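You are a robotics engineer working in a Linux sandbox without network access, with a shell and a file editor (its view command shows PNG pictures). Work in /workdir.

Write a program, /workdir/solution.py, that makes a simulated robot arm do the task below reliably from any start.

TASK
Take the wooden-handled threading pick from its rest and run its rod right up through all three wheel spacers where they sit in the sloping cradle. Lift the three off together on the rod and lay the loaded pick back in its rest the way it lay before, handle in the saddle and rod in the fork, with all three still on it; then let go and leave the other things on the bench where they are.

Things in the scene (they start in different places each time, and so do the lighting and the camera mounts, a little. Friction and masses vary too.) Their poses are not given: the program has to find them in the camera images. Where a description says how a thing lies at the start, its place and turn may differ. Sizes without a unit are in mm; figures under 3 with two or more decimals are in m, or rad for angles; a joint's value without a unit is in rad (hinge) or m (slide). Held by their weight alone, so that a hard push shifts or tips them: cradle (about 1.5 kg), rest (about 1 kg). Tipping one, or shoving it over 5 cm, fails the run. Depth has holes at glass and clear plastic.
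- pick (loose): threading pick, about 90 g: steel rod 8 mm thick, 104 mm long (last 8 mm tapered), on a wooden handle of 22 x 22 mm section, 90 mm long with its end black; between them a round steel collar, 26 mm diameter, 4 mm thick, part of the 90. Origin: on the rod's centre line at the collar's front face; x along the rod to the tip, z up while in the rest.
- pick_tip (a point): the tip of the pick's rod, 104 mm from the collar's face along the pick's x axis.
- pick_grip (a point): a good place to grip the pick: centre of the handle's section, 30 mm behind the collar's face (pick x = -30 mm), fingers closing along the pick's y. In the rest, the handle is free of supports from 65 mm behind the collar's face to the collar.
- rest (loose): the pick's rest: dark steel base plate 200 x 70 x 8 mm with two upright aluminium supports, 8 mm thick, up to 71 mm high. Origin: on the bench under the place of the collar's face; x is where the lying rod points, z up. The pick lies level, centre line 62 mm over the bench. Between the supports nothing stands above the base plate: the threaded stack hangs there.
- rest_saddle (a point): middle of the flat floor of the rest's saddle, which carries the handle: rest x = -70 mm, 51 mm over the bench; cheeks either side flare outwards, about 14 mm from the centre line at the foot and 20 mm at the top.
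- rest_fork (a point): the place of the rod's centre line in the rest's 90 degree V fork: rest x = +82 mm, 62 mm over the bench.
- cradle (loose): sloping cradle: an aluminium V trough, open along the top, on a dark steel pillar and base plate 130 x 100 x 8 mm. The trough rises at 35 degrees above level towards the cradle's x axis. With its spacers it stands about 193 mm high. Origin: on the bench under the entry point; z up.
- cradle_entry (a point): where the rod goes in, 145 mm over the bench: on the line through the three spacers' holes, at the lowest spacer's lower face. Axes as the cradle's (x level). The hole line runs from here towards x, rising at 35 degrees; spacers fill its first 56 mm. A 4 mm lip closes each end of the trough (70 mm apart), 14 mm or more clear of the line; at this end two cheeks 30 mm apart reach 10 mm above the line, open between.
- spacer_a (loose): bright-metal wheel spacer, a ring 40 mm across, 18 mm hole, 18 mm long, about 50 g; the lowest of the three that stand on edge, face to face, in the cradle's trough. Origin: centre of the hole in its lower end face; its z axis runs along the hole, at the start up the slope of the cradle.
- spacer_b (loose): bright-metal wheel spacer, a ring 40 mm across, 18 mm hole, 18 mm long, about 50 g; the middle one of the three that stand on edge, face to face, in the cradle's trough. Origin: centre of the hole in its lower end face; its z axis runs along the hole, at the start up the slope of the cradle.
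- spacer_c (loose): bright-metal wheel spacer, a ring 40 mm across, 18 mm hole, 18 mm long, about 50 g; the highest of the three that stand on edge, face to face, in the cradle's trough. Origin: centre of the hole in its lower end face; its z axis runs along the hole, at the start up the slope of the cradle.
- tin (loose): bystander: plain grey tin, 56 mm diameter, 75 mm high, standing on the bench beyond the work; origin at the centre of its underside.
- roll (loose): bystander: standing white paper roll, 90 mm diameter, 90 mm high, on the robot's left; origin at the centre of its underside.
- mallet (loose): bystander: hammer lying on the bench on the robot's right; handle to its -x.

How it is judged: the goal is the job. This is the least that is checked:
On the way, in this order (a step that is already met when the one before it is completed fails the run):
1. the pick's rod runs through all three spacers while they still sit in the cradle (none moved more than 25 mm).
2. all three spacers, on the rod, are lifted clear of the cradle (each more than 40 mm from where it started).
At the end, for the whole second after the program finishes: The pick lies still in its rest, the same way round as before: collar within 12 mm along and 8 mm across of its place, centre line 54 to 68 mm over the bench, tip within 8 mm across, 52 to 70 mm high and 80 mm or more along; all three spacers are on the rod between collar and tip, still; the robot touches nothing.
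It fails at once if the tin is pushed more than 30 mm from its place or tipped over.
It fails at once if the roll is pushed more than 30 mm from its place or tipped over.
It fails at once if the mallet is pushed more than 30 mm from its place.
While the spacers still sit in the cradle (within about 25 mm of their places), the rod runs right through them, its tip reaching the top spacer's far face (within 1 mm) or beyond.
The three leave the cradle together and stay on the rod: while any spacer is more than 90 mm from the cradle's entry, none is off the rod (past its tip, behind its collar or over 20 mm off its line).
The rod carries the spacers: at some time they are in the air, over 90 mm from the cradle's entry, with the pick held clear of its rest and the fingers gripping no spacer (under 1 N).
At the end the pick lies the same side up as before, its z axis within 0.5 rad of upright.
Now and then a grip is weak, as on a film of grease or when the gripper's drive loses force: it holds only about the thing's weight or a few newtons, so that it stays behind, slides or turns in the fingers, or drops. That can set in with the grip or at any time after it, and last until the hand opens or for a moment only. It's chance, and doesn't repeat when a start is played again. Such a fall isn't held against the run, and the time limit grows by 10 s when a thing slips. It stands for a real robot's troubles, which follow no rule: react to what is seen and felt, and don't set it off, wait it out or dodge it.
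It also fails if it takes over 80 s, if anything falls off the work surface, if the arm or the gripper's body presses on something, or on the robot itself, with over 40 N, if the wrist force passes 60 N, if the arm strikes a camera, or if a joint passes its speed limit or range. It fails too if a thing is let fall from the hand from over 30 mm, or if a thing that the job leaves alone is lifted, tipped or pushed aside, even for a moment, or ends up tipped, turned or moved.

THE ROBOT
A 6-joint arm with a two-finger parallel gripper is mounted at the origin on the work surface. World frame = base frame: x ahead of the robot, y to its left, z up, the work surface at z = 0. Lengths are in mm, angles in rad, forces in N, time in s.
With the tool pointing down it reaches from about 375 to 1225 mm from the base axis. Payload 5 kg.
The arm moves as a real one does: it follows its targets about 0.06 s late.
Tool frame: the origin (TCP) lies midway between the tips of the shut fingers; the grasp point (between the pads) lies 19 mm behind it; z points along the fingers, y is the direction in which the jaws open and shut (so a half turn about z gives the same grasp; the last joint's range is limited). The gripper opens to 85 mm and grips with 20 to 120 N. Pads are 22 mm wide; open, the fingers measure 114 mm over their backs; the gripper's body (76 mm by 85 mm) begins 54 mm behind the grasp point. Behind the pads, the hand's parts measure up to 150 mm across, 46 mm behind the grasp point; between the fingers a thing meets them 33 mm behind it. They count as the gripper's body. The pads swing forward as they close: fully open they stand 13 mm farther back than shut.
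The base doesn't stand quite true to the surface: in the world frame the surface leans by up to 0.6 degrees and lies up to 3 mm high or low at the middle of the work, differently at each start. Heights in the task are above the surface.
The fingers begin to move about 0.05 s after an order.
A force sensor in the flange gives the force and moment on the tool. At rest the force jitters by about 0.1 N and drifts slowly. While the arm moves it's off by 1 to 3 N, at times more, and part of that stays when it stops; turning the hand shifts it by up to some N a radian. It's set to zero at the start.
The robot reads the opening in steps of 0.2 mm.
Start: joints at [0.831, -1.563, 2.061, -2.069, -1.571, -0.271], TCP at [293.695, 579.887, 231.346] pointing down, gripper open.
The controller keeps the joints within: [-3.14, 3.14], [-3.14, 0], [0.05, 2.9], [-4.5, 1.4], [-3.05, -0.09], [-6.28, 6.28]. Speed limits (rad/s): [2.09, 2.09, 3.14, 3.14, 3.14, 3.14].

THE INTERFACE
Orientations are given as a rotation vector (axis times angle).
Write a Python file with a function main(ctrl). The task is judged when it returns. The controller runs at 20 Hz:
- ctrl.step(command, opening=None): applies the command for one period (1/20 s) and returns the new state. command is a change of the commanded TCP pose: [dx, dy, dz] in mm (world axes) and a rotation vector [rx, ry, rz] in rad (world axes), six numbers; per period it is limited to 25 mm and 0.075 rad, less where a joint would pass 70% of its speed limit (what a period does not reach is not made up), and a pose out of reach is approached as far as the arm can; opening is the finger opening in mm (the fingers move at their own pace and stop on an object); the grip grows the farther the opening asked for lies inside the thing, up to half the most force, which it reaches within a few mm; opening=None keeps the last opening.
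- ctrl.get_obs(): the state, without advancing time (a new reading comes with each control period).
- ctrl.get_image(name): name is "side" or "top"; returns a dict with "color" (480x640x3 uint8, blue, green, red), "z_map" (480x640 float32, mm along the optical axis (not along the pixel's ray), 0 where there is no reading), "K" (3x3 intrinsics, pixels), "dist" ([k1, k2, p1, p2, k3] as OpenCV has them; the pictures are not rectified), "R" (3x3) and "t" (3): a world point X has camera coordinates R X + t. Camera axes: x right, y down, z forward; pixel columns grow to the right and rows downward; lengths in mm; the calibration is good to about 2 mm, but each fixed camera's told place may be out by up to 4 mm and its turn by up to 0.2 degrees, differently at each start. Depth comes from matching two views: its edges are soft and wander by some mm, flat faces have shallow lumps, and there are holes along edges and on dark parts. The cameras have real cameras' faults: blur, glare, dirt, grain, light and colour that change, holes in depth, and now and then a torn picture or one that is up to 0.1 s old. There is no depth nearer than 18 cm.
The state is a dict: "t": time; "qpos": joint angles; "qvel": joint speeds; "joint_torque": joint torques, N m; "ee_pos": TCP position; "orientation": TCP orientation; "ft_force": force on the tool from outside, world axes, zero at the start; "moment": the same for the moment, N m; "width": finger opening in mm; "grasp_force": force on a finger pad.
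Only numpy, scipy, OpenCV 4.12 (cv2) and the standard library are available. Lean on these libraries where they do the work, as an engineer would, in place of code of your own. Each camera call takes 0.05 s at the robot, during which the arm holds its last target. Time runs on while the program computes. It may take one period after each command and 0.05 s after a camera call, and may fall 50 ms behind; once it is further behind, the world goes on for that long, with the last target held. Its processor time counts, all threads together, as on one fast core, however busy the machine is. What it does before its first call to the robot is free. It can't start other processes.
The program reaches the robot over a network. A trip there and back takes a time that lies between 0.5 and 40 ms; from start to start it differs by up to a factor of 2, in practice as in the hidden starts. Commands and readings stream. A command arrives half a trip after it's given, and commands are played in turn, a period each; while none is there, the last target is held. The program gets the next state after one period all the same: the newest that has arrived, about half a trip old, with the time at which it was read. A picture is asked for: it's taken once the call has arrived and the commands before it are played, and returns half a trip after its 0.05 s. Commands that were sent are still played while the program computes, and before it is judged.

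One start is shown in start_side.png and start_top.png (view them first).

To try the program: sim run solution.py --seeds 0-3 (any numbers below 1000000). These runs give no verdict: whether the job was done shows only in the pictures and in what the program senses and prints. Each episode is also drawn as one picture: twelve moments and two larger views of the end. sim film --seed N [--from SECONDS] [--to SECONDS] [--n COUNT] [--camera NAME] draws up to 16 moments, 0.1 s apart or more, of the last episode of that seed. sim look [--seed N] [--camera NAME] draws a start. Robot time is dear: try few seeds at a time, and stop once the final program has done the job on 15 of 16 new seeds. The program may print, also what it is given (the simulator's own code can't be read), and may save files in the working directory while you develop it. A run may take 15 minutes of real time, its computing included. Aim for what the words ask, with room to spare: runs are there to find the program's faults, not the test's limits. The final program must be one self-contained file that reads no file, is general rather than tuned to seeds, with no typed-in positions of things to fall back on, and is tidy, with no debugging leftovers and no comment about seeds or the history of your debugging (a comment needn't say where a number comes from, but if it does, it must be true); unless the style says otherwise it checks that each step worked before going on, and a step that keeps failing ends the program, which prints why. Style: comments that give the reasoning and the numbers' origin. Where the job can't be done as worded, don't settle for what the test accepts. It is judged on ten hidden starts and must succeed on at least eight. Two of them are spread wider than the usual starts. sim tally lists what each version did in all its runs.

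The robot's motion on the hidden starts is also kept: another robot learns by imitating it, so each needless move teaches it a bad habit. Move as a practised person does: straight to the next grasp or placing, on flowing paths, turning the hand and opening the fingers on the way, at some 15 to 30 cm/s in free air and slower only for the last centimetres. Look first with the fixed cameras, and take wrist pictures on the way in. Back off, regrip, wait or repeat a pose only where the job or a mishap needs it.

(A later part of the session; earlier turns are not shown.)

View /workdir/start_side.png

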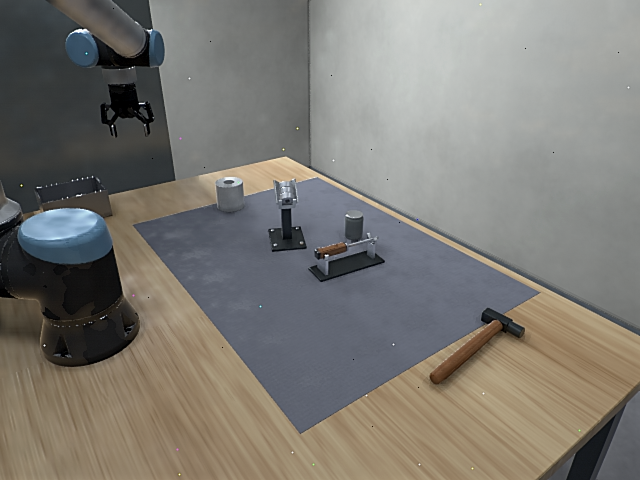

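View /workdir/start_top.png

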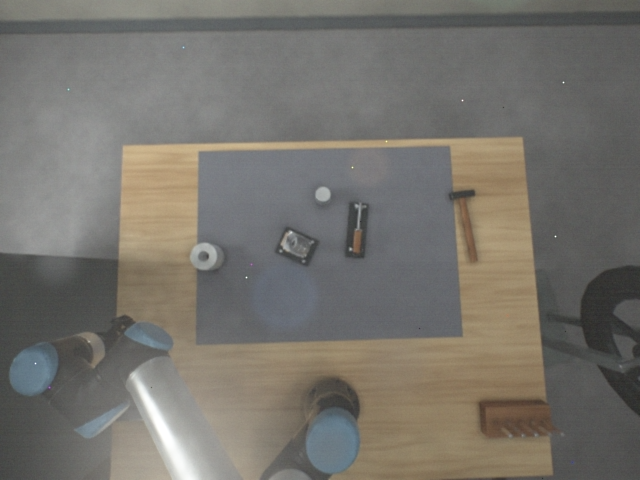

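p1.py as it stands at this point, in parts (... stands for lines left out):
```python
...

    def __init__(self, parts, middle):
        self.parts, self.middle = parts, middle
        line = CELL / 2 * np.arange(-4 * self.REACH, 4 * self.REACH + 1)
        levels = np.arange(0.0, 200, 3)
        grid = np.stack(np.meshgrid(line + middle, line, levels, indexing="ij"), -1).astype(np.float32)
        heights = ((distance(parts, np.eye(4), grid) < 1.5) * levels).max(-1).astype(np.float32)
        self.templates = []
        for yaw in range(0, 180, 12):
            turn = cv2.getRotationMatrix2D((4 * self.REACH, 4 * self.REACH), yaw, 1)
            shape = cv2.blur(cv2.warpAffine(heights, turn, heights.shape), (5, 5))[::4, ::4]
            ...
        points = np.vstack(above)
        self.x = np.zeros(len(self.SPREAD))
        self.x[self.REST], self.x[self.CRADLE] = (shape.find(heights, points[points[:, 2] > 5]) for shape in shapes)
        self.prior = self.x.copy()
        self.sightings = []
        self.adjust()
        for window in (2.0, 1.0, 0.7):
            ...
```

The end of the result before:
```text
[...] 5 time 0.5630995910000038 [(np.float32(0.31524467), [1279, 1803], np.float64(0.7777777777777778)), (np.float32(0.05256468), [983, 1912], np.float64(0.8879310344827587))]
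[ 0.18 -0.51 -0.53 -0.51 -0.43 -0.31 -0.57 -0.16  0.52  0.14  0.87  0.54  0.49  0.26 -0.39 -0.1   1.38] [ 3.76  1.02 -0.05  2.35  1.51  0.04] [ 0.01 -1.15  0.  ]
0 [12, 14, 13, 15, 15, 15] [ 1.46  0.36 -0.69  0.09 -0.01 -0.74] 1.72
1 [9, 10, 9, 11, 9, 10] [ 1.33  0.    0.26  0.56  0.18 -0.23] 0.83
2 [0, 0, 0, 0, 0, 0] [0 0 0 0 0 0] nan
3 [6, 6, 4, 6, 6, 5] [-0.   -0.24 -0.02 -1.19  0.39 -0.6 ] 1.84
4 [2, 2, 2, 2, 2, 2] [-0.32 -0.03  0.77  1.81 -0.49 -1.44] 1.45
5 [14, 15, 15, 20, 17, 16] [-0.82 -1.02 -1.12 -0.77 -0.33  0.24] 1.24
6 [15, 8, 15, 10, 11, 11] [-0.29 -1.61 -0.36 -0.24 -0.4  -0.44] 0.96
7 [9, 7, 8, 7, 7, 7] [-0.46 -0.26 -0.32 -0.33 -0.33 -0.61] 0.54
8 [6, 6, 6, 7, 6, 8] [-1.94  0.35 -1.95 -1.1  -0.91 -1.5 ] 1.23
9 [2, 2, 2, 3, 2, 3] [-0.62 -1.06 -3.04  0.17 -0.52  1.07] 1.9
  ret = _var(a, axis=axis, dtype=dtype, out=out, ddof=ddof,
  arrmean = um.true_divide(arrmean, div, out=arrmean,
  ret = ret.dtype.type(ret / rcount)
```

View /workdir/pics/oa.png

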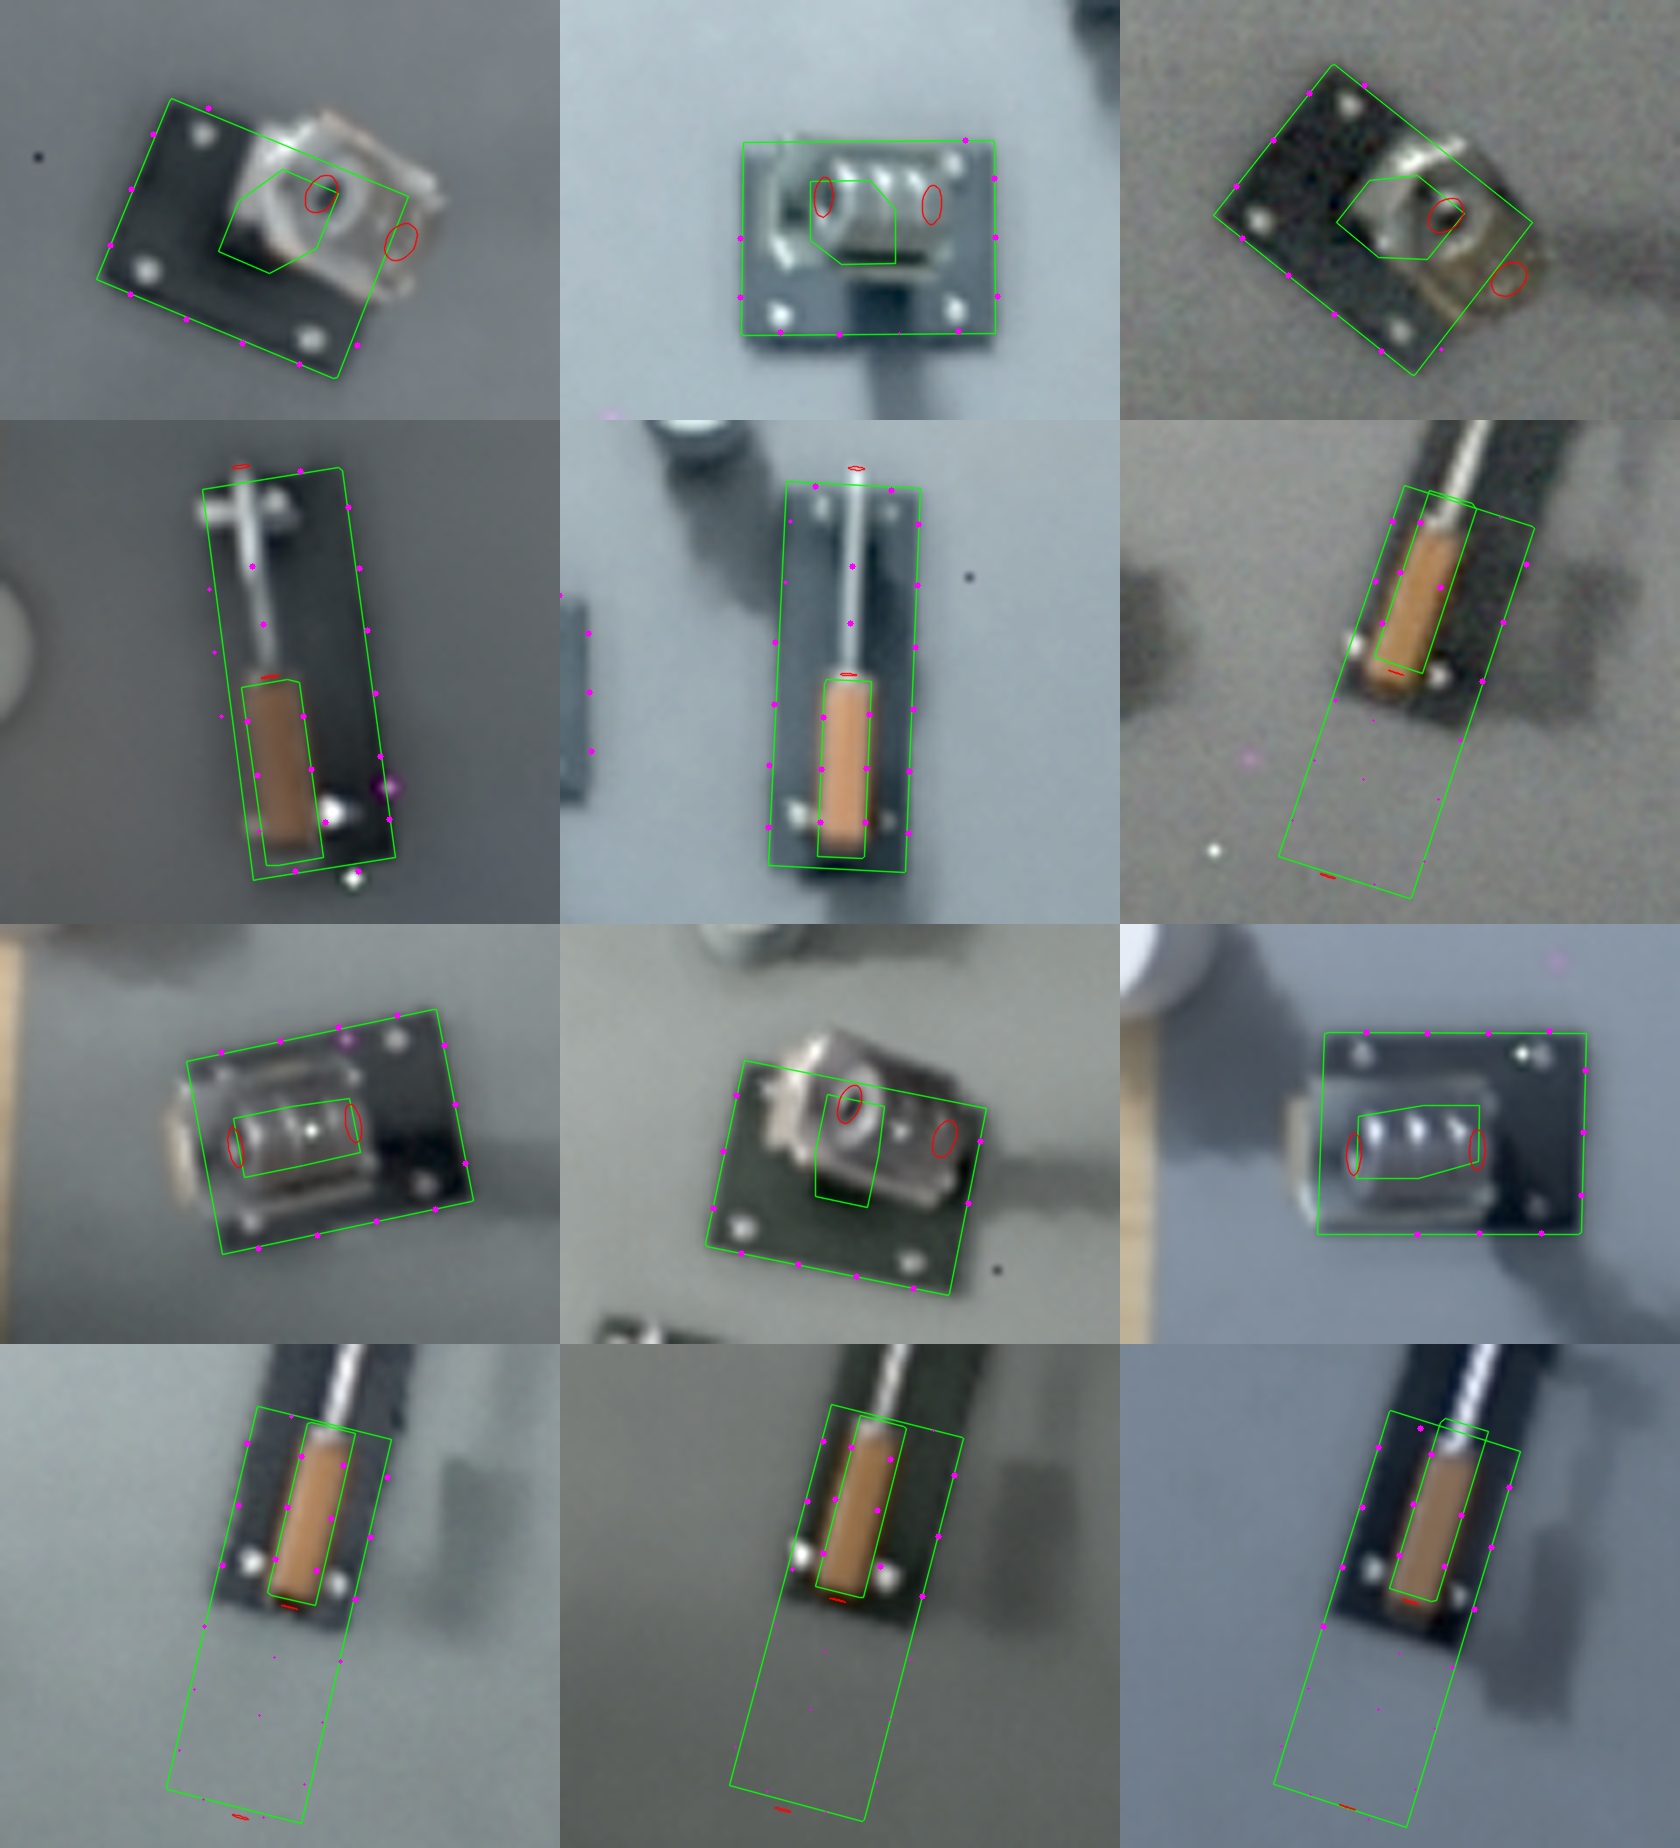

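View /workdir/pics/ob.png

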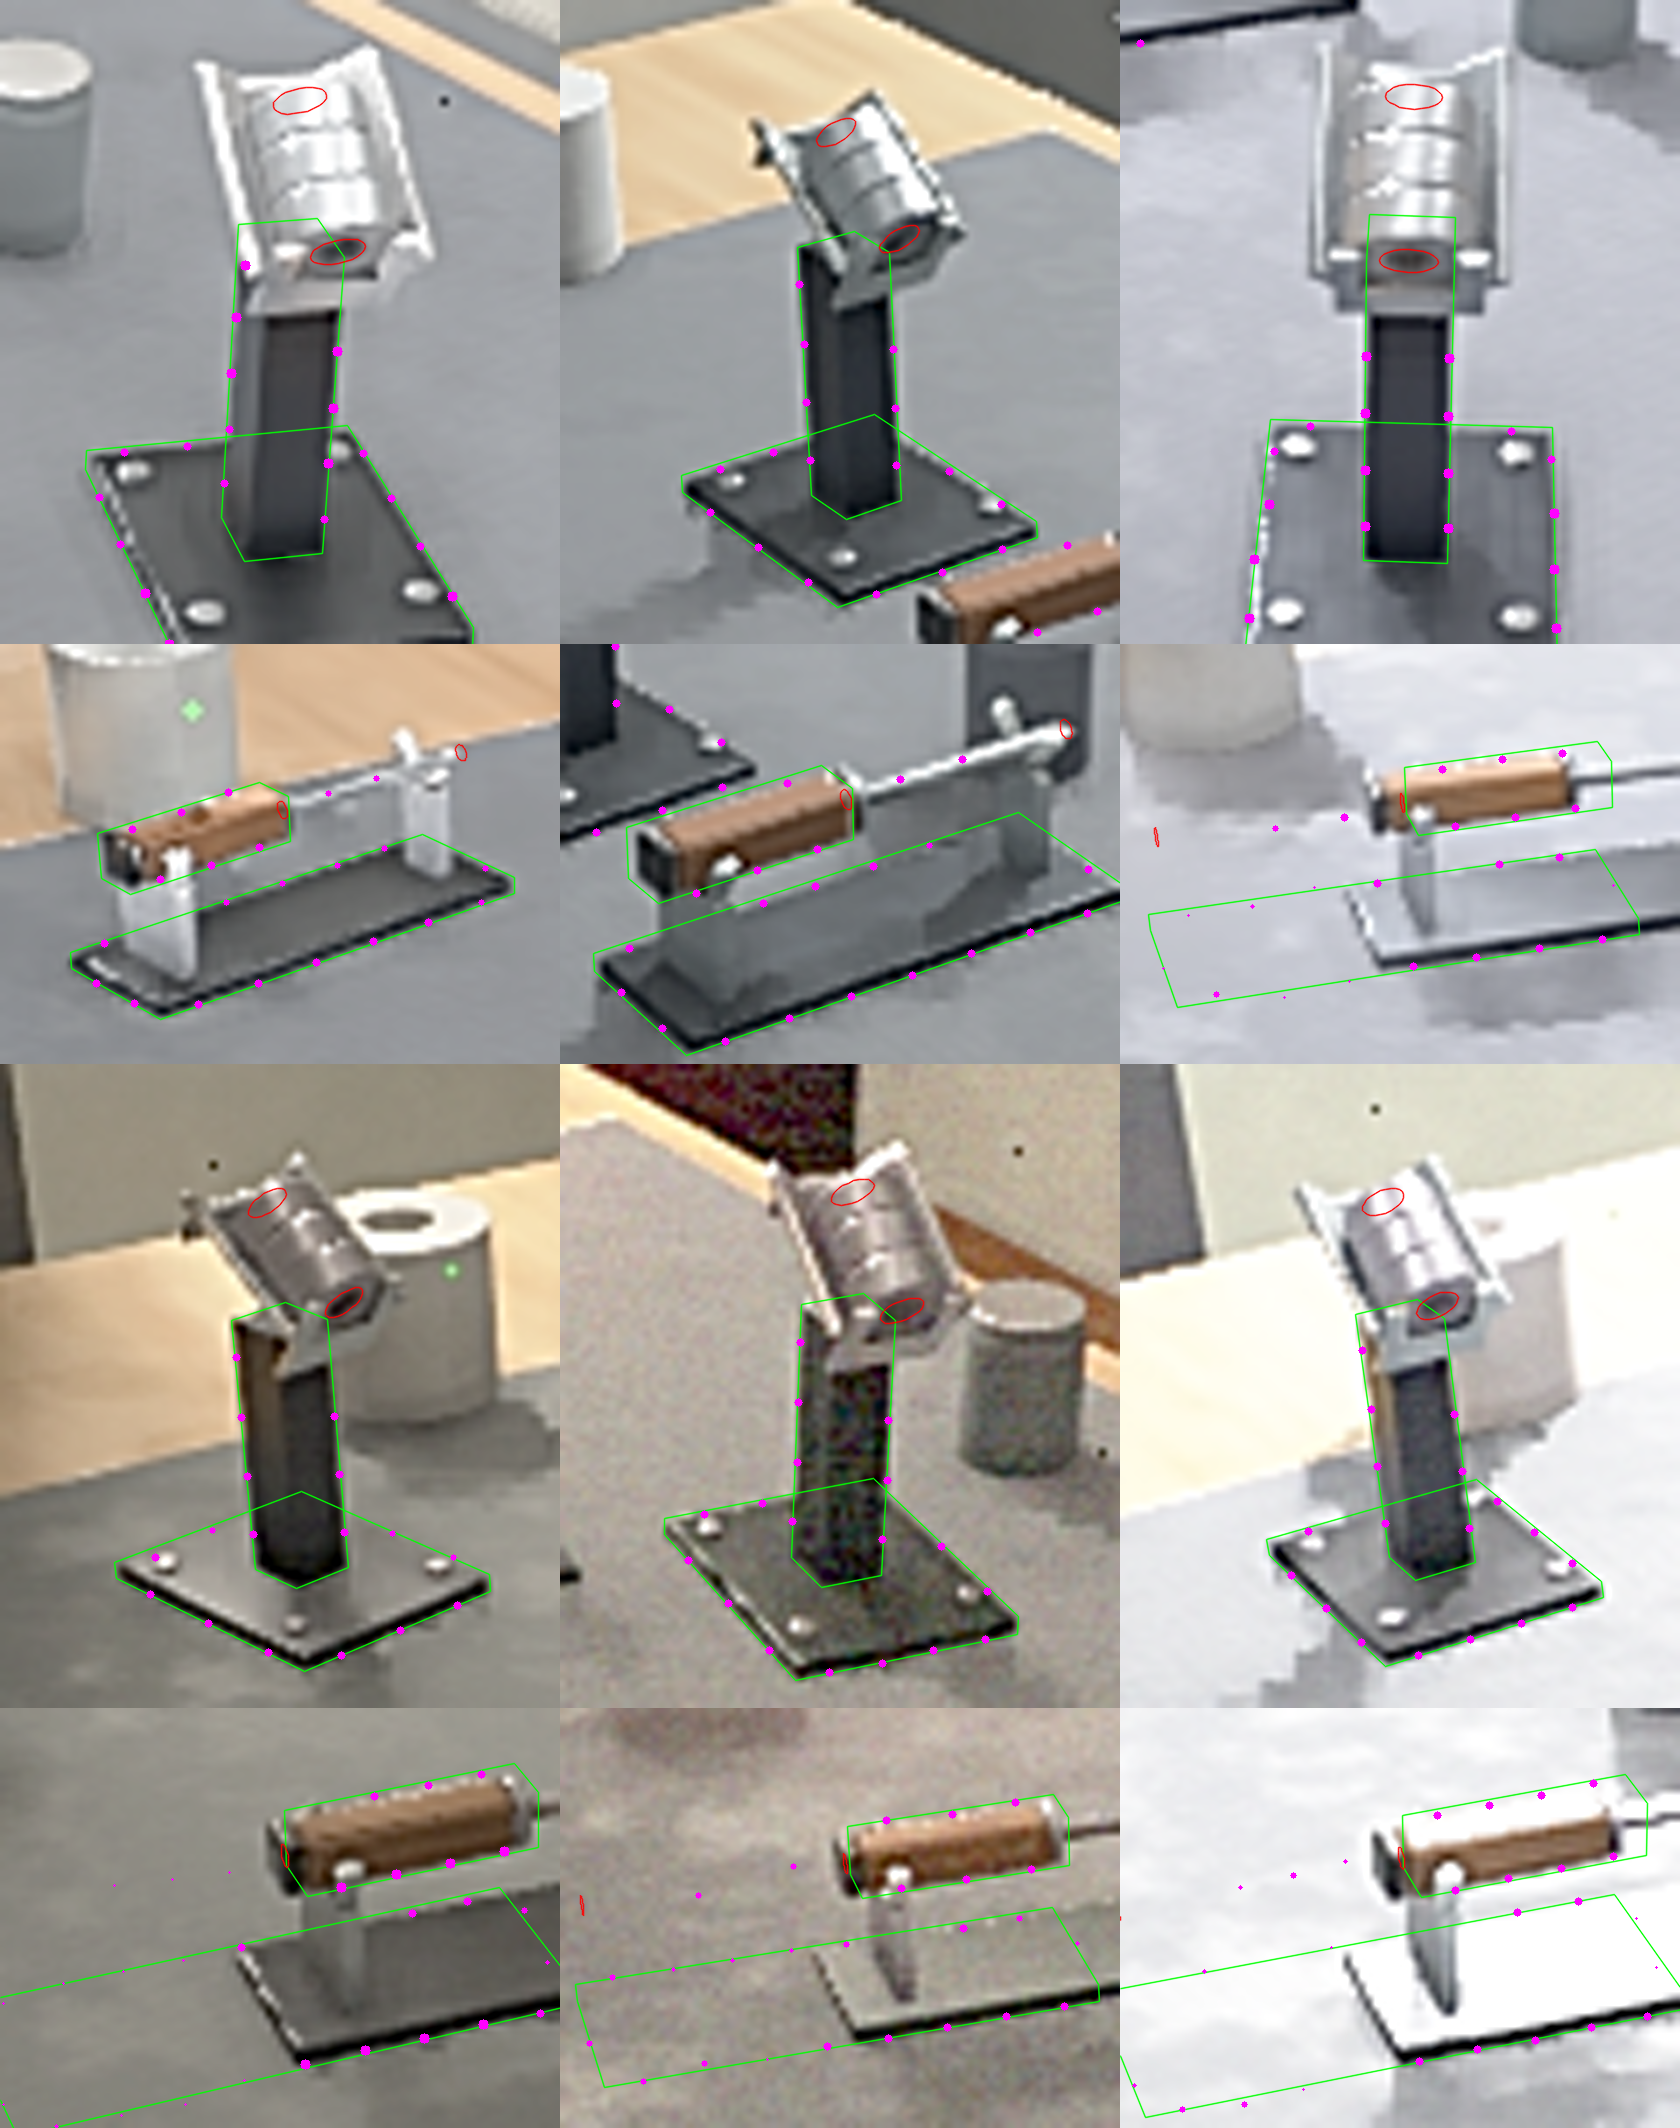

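```bash
cd /workdir; python3 - <<'E'
s=open('p1.py').read()
a=s.index("        line = CELL / 2"); b=s.index("        self.templates = []")
s=s[:a]+'''        heights = np.zeros((8 * self.REACH + 1,) * 2, np.float32)
        for part in parts:
            points = part.lattice()
            cells = np.round((points[:, :2] - (middle, 0)) / (CELL / 2)).astype(int) + 4 * self.REACH
            np.maximum.at(heights, tuple(cells.T), points[:, 2])
'''+s[b:]
s=s.replace("range(0, 180, 12)","range(0, 360, 12)")
s=s.replace('''

def bar(''','''
    def lattice(self):
        axes = [np.linspace(-h, h, int(1.5 * h) + 2) for h in self.half]
        points = to_world(self.pose, np.stack(np.meshgrid(*axes), -1).reshape(-1, 3))
        return points[self.distance(points) < 0.1]


def bar(''',1)
s=s.replace("        self.prior = self.x.copy()","        self.prior = self.x.copy()\n        self.things = above[0][above[0][:, 2] > 12]")
open('p1.py','w').write(s)
E
cat > p2.py <<'E'

# --------------------------------------------------------------------------------------------
# Paths
# --------------------------------------------------------------------------------------------

def balls(xs, ys, zs, radius):
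    return [(x, y, z, radius) for x in xs for y in ys for z in zs]


def hand_balls(opening):
    side = opening / 2
    return np.array(balls((-4, 4), (-side - 7, side + 7), (-11, 4, 19), 9)
                    + balls((0,), (-side - 14, side + 14), (46, 66), 21)
                    + balls((0,), (0,), (95, 135), 47) + balls((0,), (0,), (215,), 62))


PICK_BALLS = np.array(balls(np.linspace(-80, -10, 6), (0,), (0,), 15) + balls(np.linspace(12, 100, 9), (0,), (0,), 5))
LOAD_BALLS = np.array(balls((14, 34, 54), (0,), (-5,), 24))


def carried(grip, loaded):
    things = np.vstack([PICK_BALLS, LOAD_BALLS]) if loaded else PICK_BALLS
    return np.vstack([hand_balls(22), np.c_[to_world(grip, things[:, :3]), things[:, 3]]])


def smoothstep(t):
    t = np.clip(t, 0, 1)
    return t * t * (3 - 2 * t)


class Obstacles:
    def __init__(self, scene):
        self.scene = scene
        points = to_world(scene.bench(scene.x), scene.things)
        known = np.minimum(distance(REST + LYING_PICK, scene.rest(scene.x), points), distance(CRADLE + [STACK], scene.cradle(scene.x), points))
        points = points[known > 14]
        points = points[cKDTree(points).query(points, k=[8])[0][:, 0] < 7.5]
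        columns = [points[points[:, 2] > drop] - (0, 0, drop) for drop in range(0, 200, 12)]
        self.tree = cKDTree(np.vstack(columns))

    def clearance(self, poses, body, fixtures=(REST, CRADLE + [STACK])):
        scene, x = self.scene, self.scene.x
        centres = np.array([to_world(frame(*pose), body[:, :3]) for pose in poses])
        gaps = [to_local(scene.bench(x), centres)[..., 2], self.tree.query(centres, distance_upper_bound=100)[0]]
        gaps += [distance(parts, T, centres) for parts, T in zip(fixtures, (scene.rest(x), scene.cradle(x))) if parts]
        return (np.min(gaps, axis=0) - body[:, 3]).min(1)


def spline(controls, count=120):
    degree = min(3, len(controls) - 1)
    steps = np.linalg.norm(np.diff(controls, axis=0) * METRIC, axis=1) ** 0.5 + 1e-3
    spots = np.r_[0, np.cumsum(steps)] / steps.sum()
    knots = np.r_[[0] * (degree + 1), np.convolve(spots[1:-1], np.ones(degree) / degree, "valid")[:len(controls) - degree - 1], [1] * (degree + 1)]
    return BSpline(knots, controls, degree)(np.linspace(0, 1, count))


METRIC = np.array([1, 1, 1, 230, 230, 230])


def arc(path):
    return np.r_[0, np.cumsum(np.linalg.norm(np.diff(path, axis=0) * METRIC, axis=1))]


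def route(obstacles, body, leave, arrive, fixtures=(REST, CRADLE + [STACK])):
    """Smooth path from leave[0] to arrive[-1]; the lowest arch between the two lists that stays clear."""
    leave, arrive = np.array(leave), np.array(arrive)
    a, b = leave[-1], arrive[0]
    best = (-np.inf, None)
    for height in np.arange(min(a[2], b[2]), 400, 25):
        arch = np.array([a + 0.12 * (b - a), a + 0.88 * (b - a)])
        arch[:, 2] = np.maximum(arch[:, 2], height)
        path = spline(np.vstack([leave, arch, arrive]))
        probes = path[np.r_[0:len(path) - 1:3, -1]]
        gaps, s = obstacles.clearance(probes, body, fixtures), arc(probes)
        wanted = np.minimum(22, np.minimum(gaps[0] - 3 + 0.15 * s, gaps[-1] - 3 + 0.15 * (s[-1] - s)))
        best = max(best, ((gaps - wanted).min(), path), key=lambda c: c[0])
        if best[0] >= 0:
            break
    print("route", height, round(best[0], 1), round(arc(best[1])[-1]))
    return best[1]


STANDOFF, FULL_DEPTH = 18.0, 93.0


def threading(cradle, grip, slant, depths):
    poses = []
    for depth in depths:
        share = (1 - smoothstep((depth - 40) / 45)) / np.hypot(1, max(depth, 0) / 20)
        pivot = np.clip(depth, 0, STACK_LENGTH) / 2
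        pick = cradle @ HOLE_LINE @ frame(pivot, yaw=share * slant[0], pitch=-share * slant[1]) @ frame(depth - pivot - ROD_LENGTH)
        poses.append(coords(pick @ np.linalg.inv(grip)))
    return np.array(poses)


def choose_slant(obstacles, cradle, grip):
    best = (-np.inf, None)
    for size in np.radians([4, 8, 12, 16, 20, 24]):
        for side in np.radians([0, 45, -45, 85, -85]):
            slant = size * np.array([np.sin(side), np.cos(side)])
            poses = threading(cradle, grip, slant, np.linspace(-STANDOFF, FULL_DEPTH, 14))
            best = max(best, (obstacles.clearance(poses, carried(grip, False), (REST, None)).min(), slant), key=lambda c: c[0])
            if best[0] > 10:
                return best[1]
    return best[1]


# --------------------------------------------------------------------------------------------
# The arm
# --------------------------------------------------------------------------------------------

PERIOD = 0.05
TOOL = frame(z=-19, roll=np.pi)


class Arm:
    def __init__(self, ctrl):
        self.ctrl = ctrl
        self.state = ctrl.get_obs()
        self.target = self.measured()

    def measured(self):
        tool = frame(*self.state["ee_pos"])
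        tool[:3, :3] = Rotation.from_rotvec(self.state["orientation"]).as_matrix()
        return coords(tool @ np.linalg.inv(TOOL))

    def step(self, pose=None, opening=None):
        pose = self.target if pose is None else pose
        old, new = frame(*self.target) @ TOOL, frame(*pose) @ TOOL
        turn = Rotation.from_matrix(new[:3, :3] @ old[:3, :3].T).as_rotvec()
        self.state = self.ctrl.step(np.r_[new[:3, 3] - old[:3, 3], turn], opening)
        self.target = np.array(pose)

    def wait(self, steps, opening=None):
        for _ in range(steps):
            self.step(opening=opening)

    def follow(self, path, speed, accel=700.0, gentle=(0, 0), opening=None, stop=None):
        s = arc(path)
        grid = np.linspace(0, s[-1], int(s[-1]) + 3)
        ds = grid[1]
        at = lambda where: np.array([np.interp(where, s, c) for c in path.T]).T
        bend = np.linalg.norm(ndimage.gaussian_filter1d(np.gradient(at(grid) * METRIC, ds, axis=0), 5, axis=0, order=1, mode="nearest"), axis=1) / ds
        v = np.minimum(speed, np.sqrt(accel / (bend + 1e-9)))
        v[(grid < gentle[0]) | (grid > s[-1] - gentle[1])] = min(speed, 50.0)
        v[[0, -1]] = 0
        reach = 2 * accel * grid
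        v = np.sqrt(np.minimum(np.minimum.accumulate(v ** 2 - reach) + reach, np.minimum.accumulate((v ** 2 + reach)[::-1])[::-1] - reach).clip(0))
        times = np.r_[0, np.cumsum(2 * ds / (v[1:] + v[:-1]))]
        count = int(np.ceil(times[-1] / PERIOD))
        for pose in at(np.interp(np.arange(1, count + 1) * times[-1] / count, times, grid)):
            self.step(pose, opening)
            if stop and stop():
                return False
        return True


def shifted(pose, x=0.0, y=0.0, z=0.0):
    return coords(frame(*pose) @ frame(x, y, z))


def raised(pose, z):
    return pose + (0, 0, z, 0, 0, 0)


def main(ctrl):
    shapes = [Shape(REST + LYING_PICK, 6), Shape(CRADLE + [STACK], 35)]
    arm = Arm(ctrl)
    scene = Scene(ctrl, shapes)
    print(scene.x.round(3), [s.dbg for s in shapes])
    obstacles = Obstacles(scene)
    grip = frame(-GRIP_X)
    grasp = coords(scene.lying(scene.x) @ frame(GRIP_X))
    cradle = scene.cradle(scene.x)
    slant = choose_slant(obstacles, cradle, grip)
    print(np.degrees(slant))
    thread = threading(cradle, grip, slant, np.linspace(-STANDOFF, FULL_DEPTH, 60))
    p1 = route(obstacles, hand_balls(48), [arm.target], [raised(grasp, 90), raised(grasp, 40), grasp], (REST + LYING_PICK, CRADLE + [STACK]))
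    p2 = route(obstacles, carried(grip, False), [grasp, raised(grasp, 25), raised(grasp, 45)], [raised(shifted(thread[0], -12), 35), thread[0]])
    end = thread[-1]
    p3 = route(obstacles, carried(grip, True), [end, shifted(end, 2, 0, 25), shifted(end, 4, 0, 60)], [raised(grasp, 90) + (0, 0, 0, 0, 0.3, 0), raised(grasp, 40), raised(grasp, 20), grasp])
    arm.follow(p1, 280, gentle=(0, 8), opening=48)
    mark("close")
    arm.wait(12, 10)
    mark("held", 1)
    arm.follow(p2, 260, gentle=(8, 5))
    arm.wait(3)
    mark("staged", 3)
    arm.wait(3)
    arm.follow(thread, 45)
    arm.wait(3)
    mark("in", 1)
    arm.follow(p3, 220, 500, gentle=(15, 12))
    arm.wait(4)
    mark("down")
    arm.wait(8, 48)
    arm.follow(np.array([grasp, raised(grasp, 90)]), 200)
    mark("end", 1)
E
cat > wrap.py <<'E'

import pickle as _pk
_LOG={'obs':[],'marks':[],'shots':[]}
class _C:
    def __init__(s,c): s.c=c
    def get_obs(s): return s.c.get_obs()
    def step(s,cmd,opening=None):
        o=s.c.step(cmd,opening); _LOG['obs'].append(dict(o,cmd=np.array(cmd))); return o
    def get_image(s,n):
        im=s.c.get_image(n); _LOG['shots'].append((n,im,s.c.get_obs())); return im
def mark(name,n=0):
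    _LOG['marks'].append((name,_c.get_obs()['t'],len(_LOG['shots'])))
    for cam in CAMERAS:
        for i in range(n): _c.get_image(cam)
_main=main
def main(ctrl):
    global _c
    _c=_C(ctrl)
    try: _main(_c)
    finally:
        fn='/workdir/data/r%d.pkl'%int(abs(_LOG['shots'][0][1]['t'][0]*1000)); _pk.dump(_LOG,open(fn,'wb')); print('LOG',fn,[(m[0],round(m[1],1)) for m in _LOG['marks']])
E
cat p1.py p2.py wrap.py > dev.py; sim run dev.py --seeds 1-3
```

```text
seed 1: ran (18.25 s, 0.58 s of it while the program computed)
  peaks (forces smoothed over 0.04 s; joint_speed as a share of its limit): {'wrist_N': 7.58, 'joint_speed': 0.41}
  printed:
    [-8.50000e-01  1.36200e+00 -3.60000e-02 -1.00000e-03 -1.00000e-03
      2.00000e-03 -0.00000e+00  8.41000e-01 -1.33400e+00 -1.11000e-01
     -0.00000e+00 -0.00000e+00 -2.00000e-03  2.00000e-03 -1.52000e-01
     -1.00000e-02 -0.00000e+00  5.82797e+02 -5.36930e+01 -6.70000e-02
      5.83432e+02  9.92600e+01  1.56000e+00 -5.00000e-03  6.49000e-01
      1.00000e-03  0.00000e+00  0.00000e+00  0.00000e+00  0.00000e+00
      0.00000e+00  0.00000e+00] [(np.float32(0.12865412), [1341, 1814], np.float64(0.8256513026052105)), (np.float32(0.057615936), [1260, 1871], np.float64(0.8250539956803455))]
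    [0. 4.]
    route 376.8206124361481 -0.1 932
    route 395.0661157677155 -9.3 456
    route 151.8206124361481 1.3 546
    LOG /workdir/data/r11572.pkl [('close', 4.9), ('held', 5.5), ('staged', 8.2), ('in', 11.6), ('down', 15.5), ('end', 16.7)]
seed 2: stopped at 15.79 s: the force at the wrist passed 60 N (15.79 s, 0.84 s of it while the program computed)
  peaks (forces smoothed over 0.04 s; joint_speed as a share of its limit): {'wrist_N': 60.4, 'joint_speed': 0.39}
  printed:
    [-1.87100e+00 -1.79900e+00  1.55000e-01 -0.00000e+00 -1.00000e-03
     -1.00000e-03 -0.00000e+00  1.85800e+00  1.80200e+00 -2.56000e-01
     -0.00000e+00  0.00000e+00  0.00000e+00 -0.00000e+00 -1.04000e-01
      3.00000e-03  7.00000e-03  6.00165e+02  1.61823e+02 -3.19000e-01
      4.43234e+02 -2.62385e+02  9.05000e-01  2.00000e-03  1.07300e+00
     -1.00000e-03  0.00000e+00  0.00000e+00  0.00000e+00  0.00000e+00
      0.00000e+00  0.00000e+00] [(np.float32(0.1913392), [1284, 1457], np.float64(0.8)), (np.float32(0.051511884), [702, 1825], np.float64(0.9334811529933481))]
    [0. 4.]
    route 378.20774848425117 -0.4 807
    route 392.08230002813366 -15.3 877
    route 153.2077484842512 1.5 730
    LOG /workdir/data/r21199.pkl [('close', 4.7), ('held', 5.3), ('staged', 9.5), ('in', 12.9)]
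seed 3: ran (19.56 s, 0.57 s of it while the program computed)
  peaks (forces smoothed over 0.04 s; joint_speed as a share of its limit): {'wrist_N': 8.15, 'joint_speed': 0.3}
  printed:
    [-4.00000e-01 -1.78500e+00  6.65000e-01  0.00000e+00 -1.00000e-03
     -0.00000e+00 -1.00000e-03  4.16000e-01  1.78200e+00 -2.47500e+00
      0.00000e+00 -0.00000e+00 -2.00000e-03 -0.00000e+00 -1.80800e+00
      1.00000e-02  1.00000e-03  4.89809e+02 -1.19058e+02 -2.35000e-01
      4.22129e+02  2.59822e+02  1.80100e+00  3.00000e-03  9.53000e-01
     -3.00000e-03  0.00000e+00  0.00000e+00  0.00000e+00  0.00000e+00
      0.00000e+00  0.00000e+00] [(np.float32(0.087337196), [1002, 1324], np.float64(0.8747346072186837)), (np.float32(0.057861447), [953, 1912], np.float64(0.8876651982378855))]
    [0. 4.]
    route 399.21208013410853 -0.1 992
    route 392.9316192195934 -2.9 590
    route 149.21208013410853 1.7 719
    LOG /workdir/data/r3729.pkl [('close', 5.0), ('held', 5.6), ('staged', 8.9), ('in', 12.2), ('down', 16.9), ('end', 18.0)]
seed 1 drawn, picture: /workdir/pics/film_9_1.png
seed 2 drawn, picture: /workdir/pics/film_9_2.png
seed 3 drawn, picture: /workdir/pics/film_9_3.png
3 run
```

View /workdir/pics/film_9_1.png

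View /workdir/pics/film_9_2.png

```bash
cd /workdir; cat > pl.py <<'E'
import pickle,sys,numpy as np,cv2
from scipy.spatial.transform import Rotation as Ro
def plot(fs,out='pics/pl.png'):
  rows=[]
  for f in fs:
    L=pickle.load(open(f,'rb'));O=L['obs'];t=np.array([o['t'] for o in O]);R=Ro.from_rotvec([o['orientation'] for o in O]).as_matrix()@np.diag([1,-1,-1])
    F=np.array([o['ft_force'] for o in O]);M=np.einsum('nij,ni->nj',R,np.array([o['moment'] for o in O]));P=np.array([o['ee_pos'] for o in O])
    sp=np.r_[0,np.linalg.norm(np.diff(P,axis=0),axis=1)*20]
    for name,Y,lo,hi in(('Fworld',F,-8,8),('Mhand',M,-.6,.6),('w,gf,speed/4',np.c_[[o['width'] for o in O],[o['grasp_force'] for o in O],sp/4],0,90)):
        im=np.full((210,1700,3),255,np.uint8);X=lambda t_:(t_/t[-1]*1690).astype(int) if hasattr(t_,'shape') else int(t_/t[-1]*1690)
        for v in np.linspace(lo,hi,9 if lo else 10):
            y=int(205-(v-lo)/(hi-lo)*200);cv2.line(im,(0,y),(1700,y),(220,220,220));cv2.putText(im,'%.2g'%v,(0,y),0,.35,(0,0,0))
        for s in range(int(t[-1])+1): cv2.line(im,(X(s),0),(X(s),210),(230,230,230));cv2.putText(im,str(s),(X(s),205),0,.35,(0,0,0))
        for m in L['marks']: cv2.line(im,(X(m[1]),0),(X(m[1]),210),(0,160,200));cv2.putText(im,m[0],(X(m[1]),12),0,.4,(0,0,0))
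        for k,c in enumerate(((0,0,255),(0,160,0),(255,0,0))): cv2.polylines(im,[np.c_[X(t),np.clip(205-(Y[:,k]-lo)/(hi-lo)*200,-9,220)].astype(np.int32)],False,c,1,16)
        cv2.putText(im,name+f,(40,15),0,.5,(0,0,0));rows.append(im)
  cv2.imwrite(out,np.vstack(rows))
if __name__=='__main__': plot(sys.argv[1:])
E
python3 pl.py data/r11572.pkl data/r21199.pkl data/r3729.pkl
```

View /workdir/pics/pl.png

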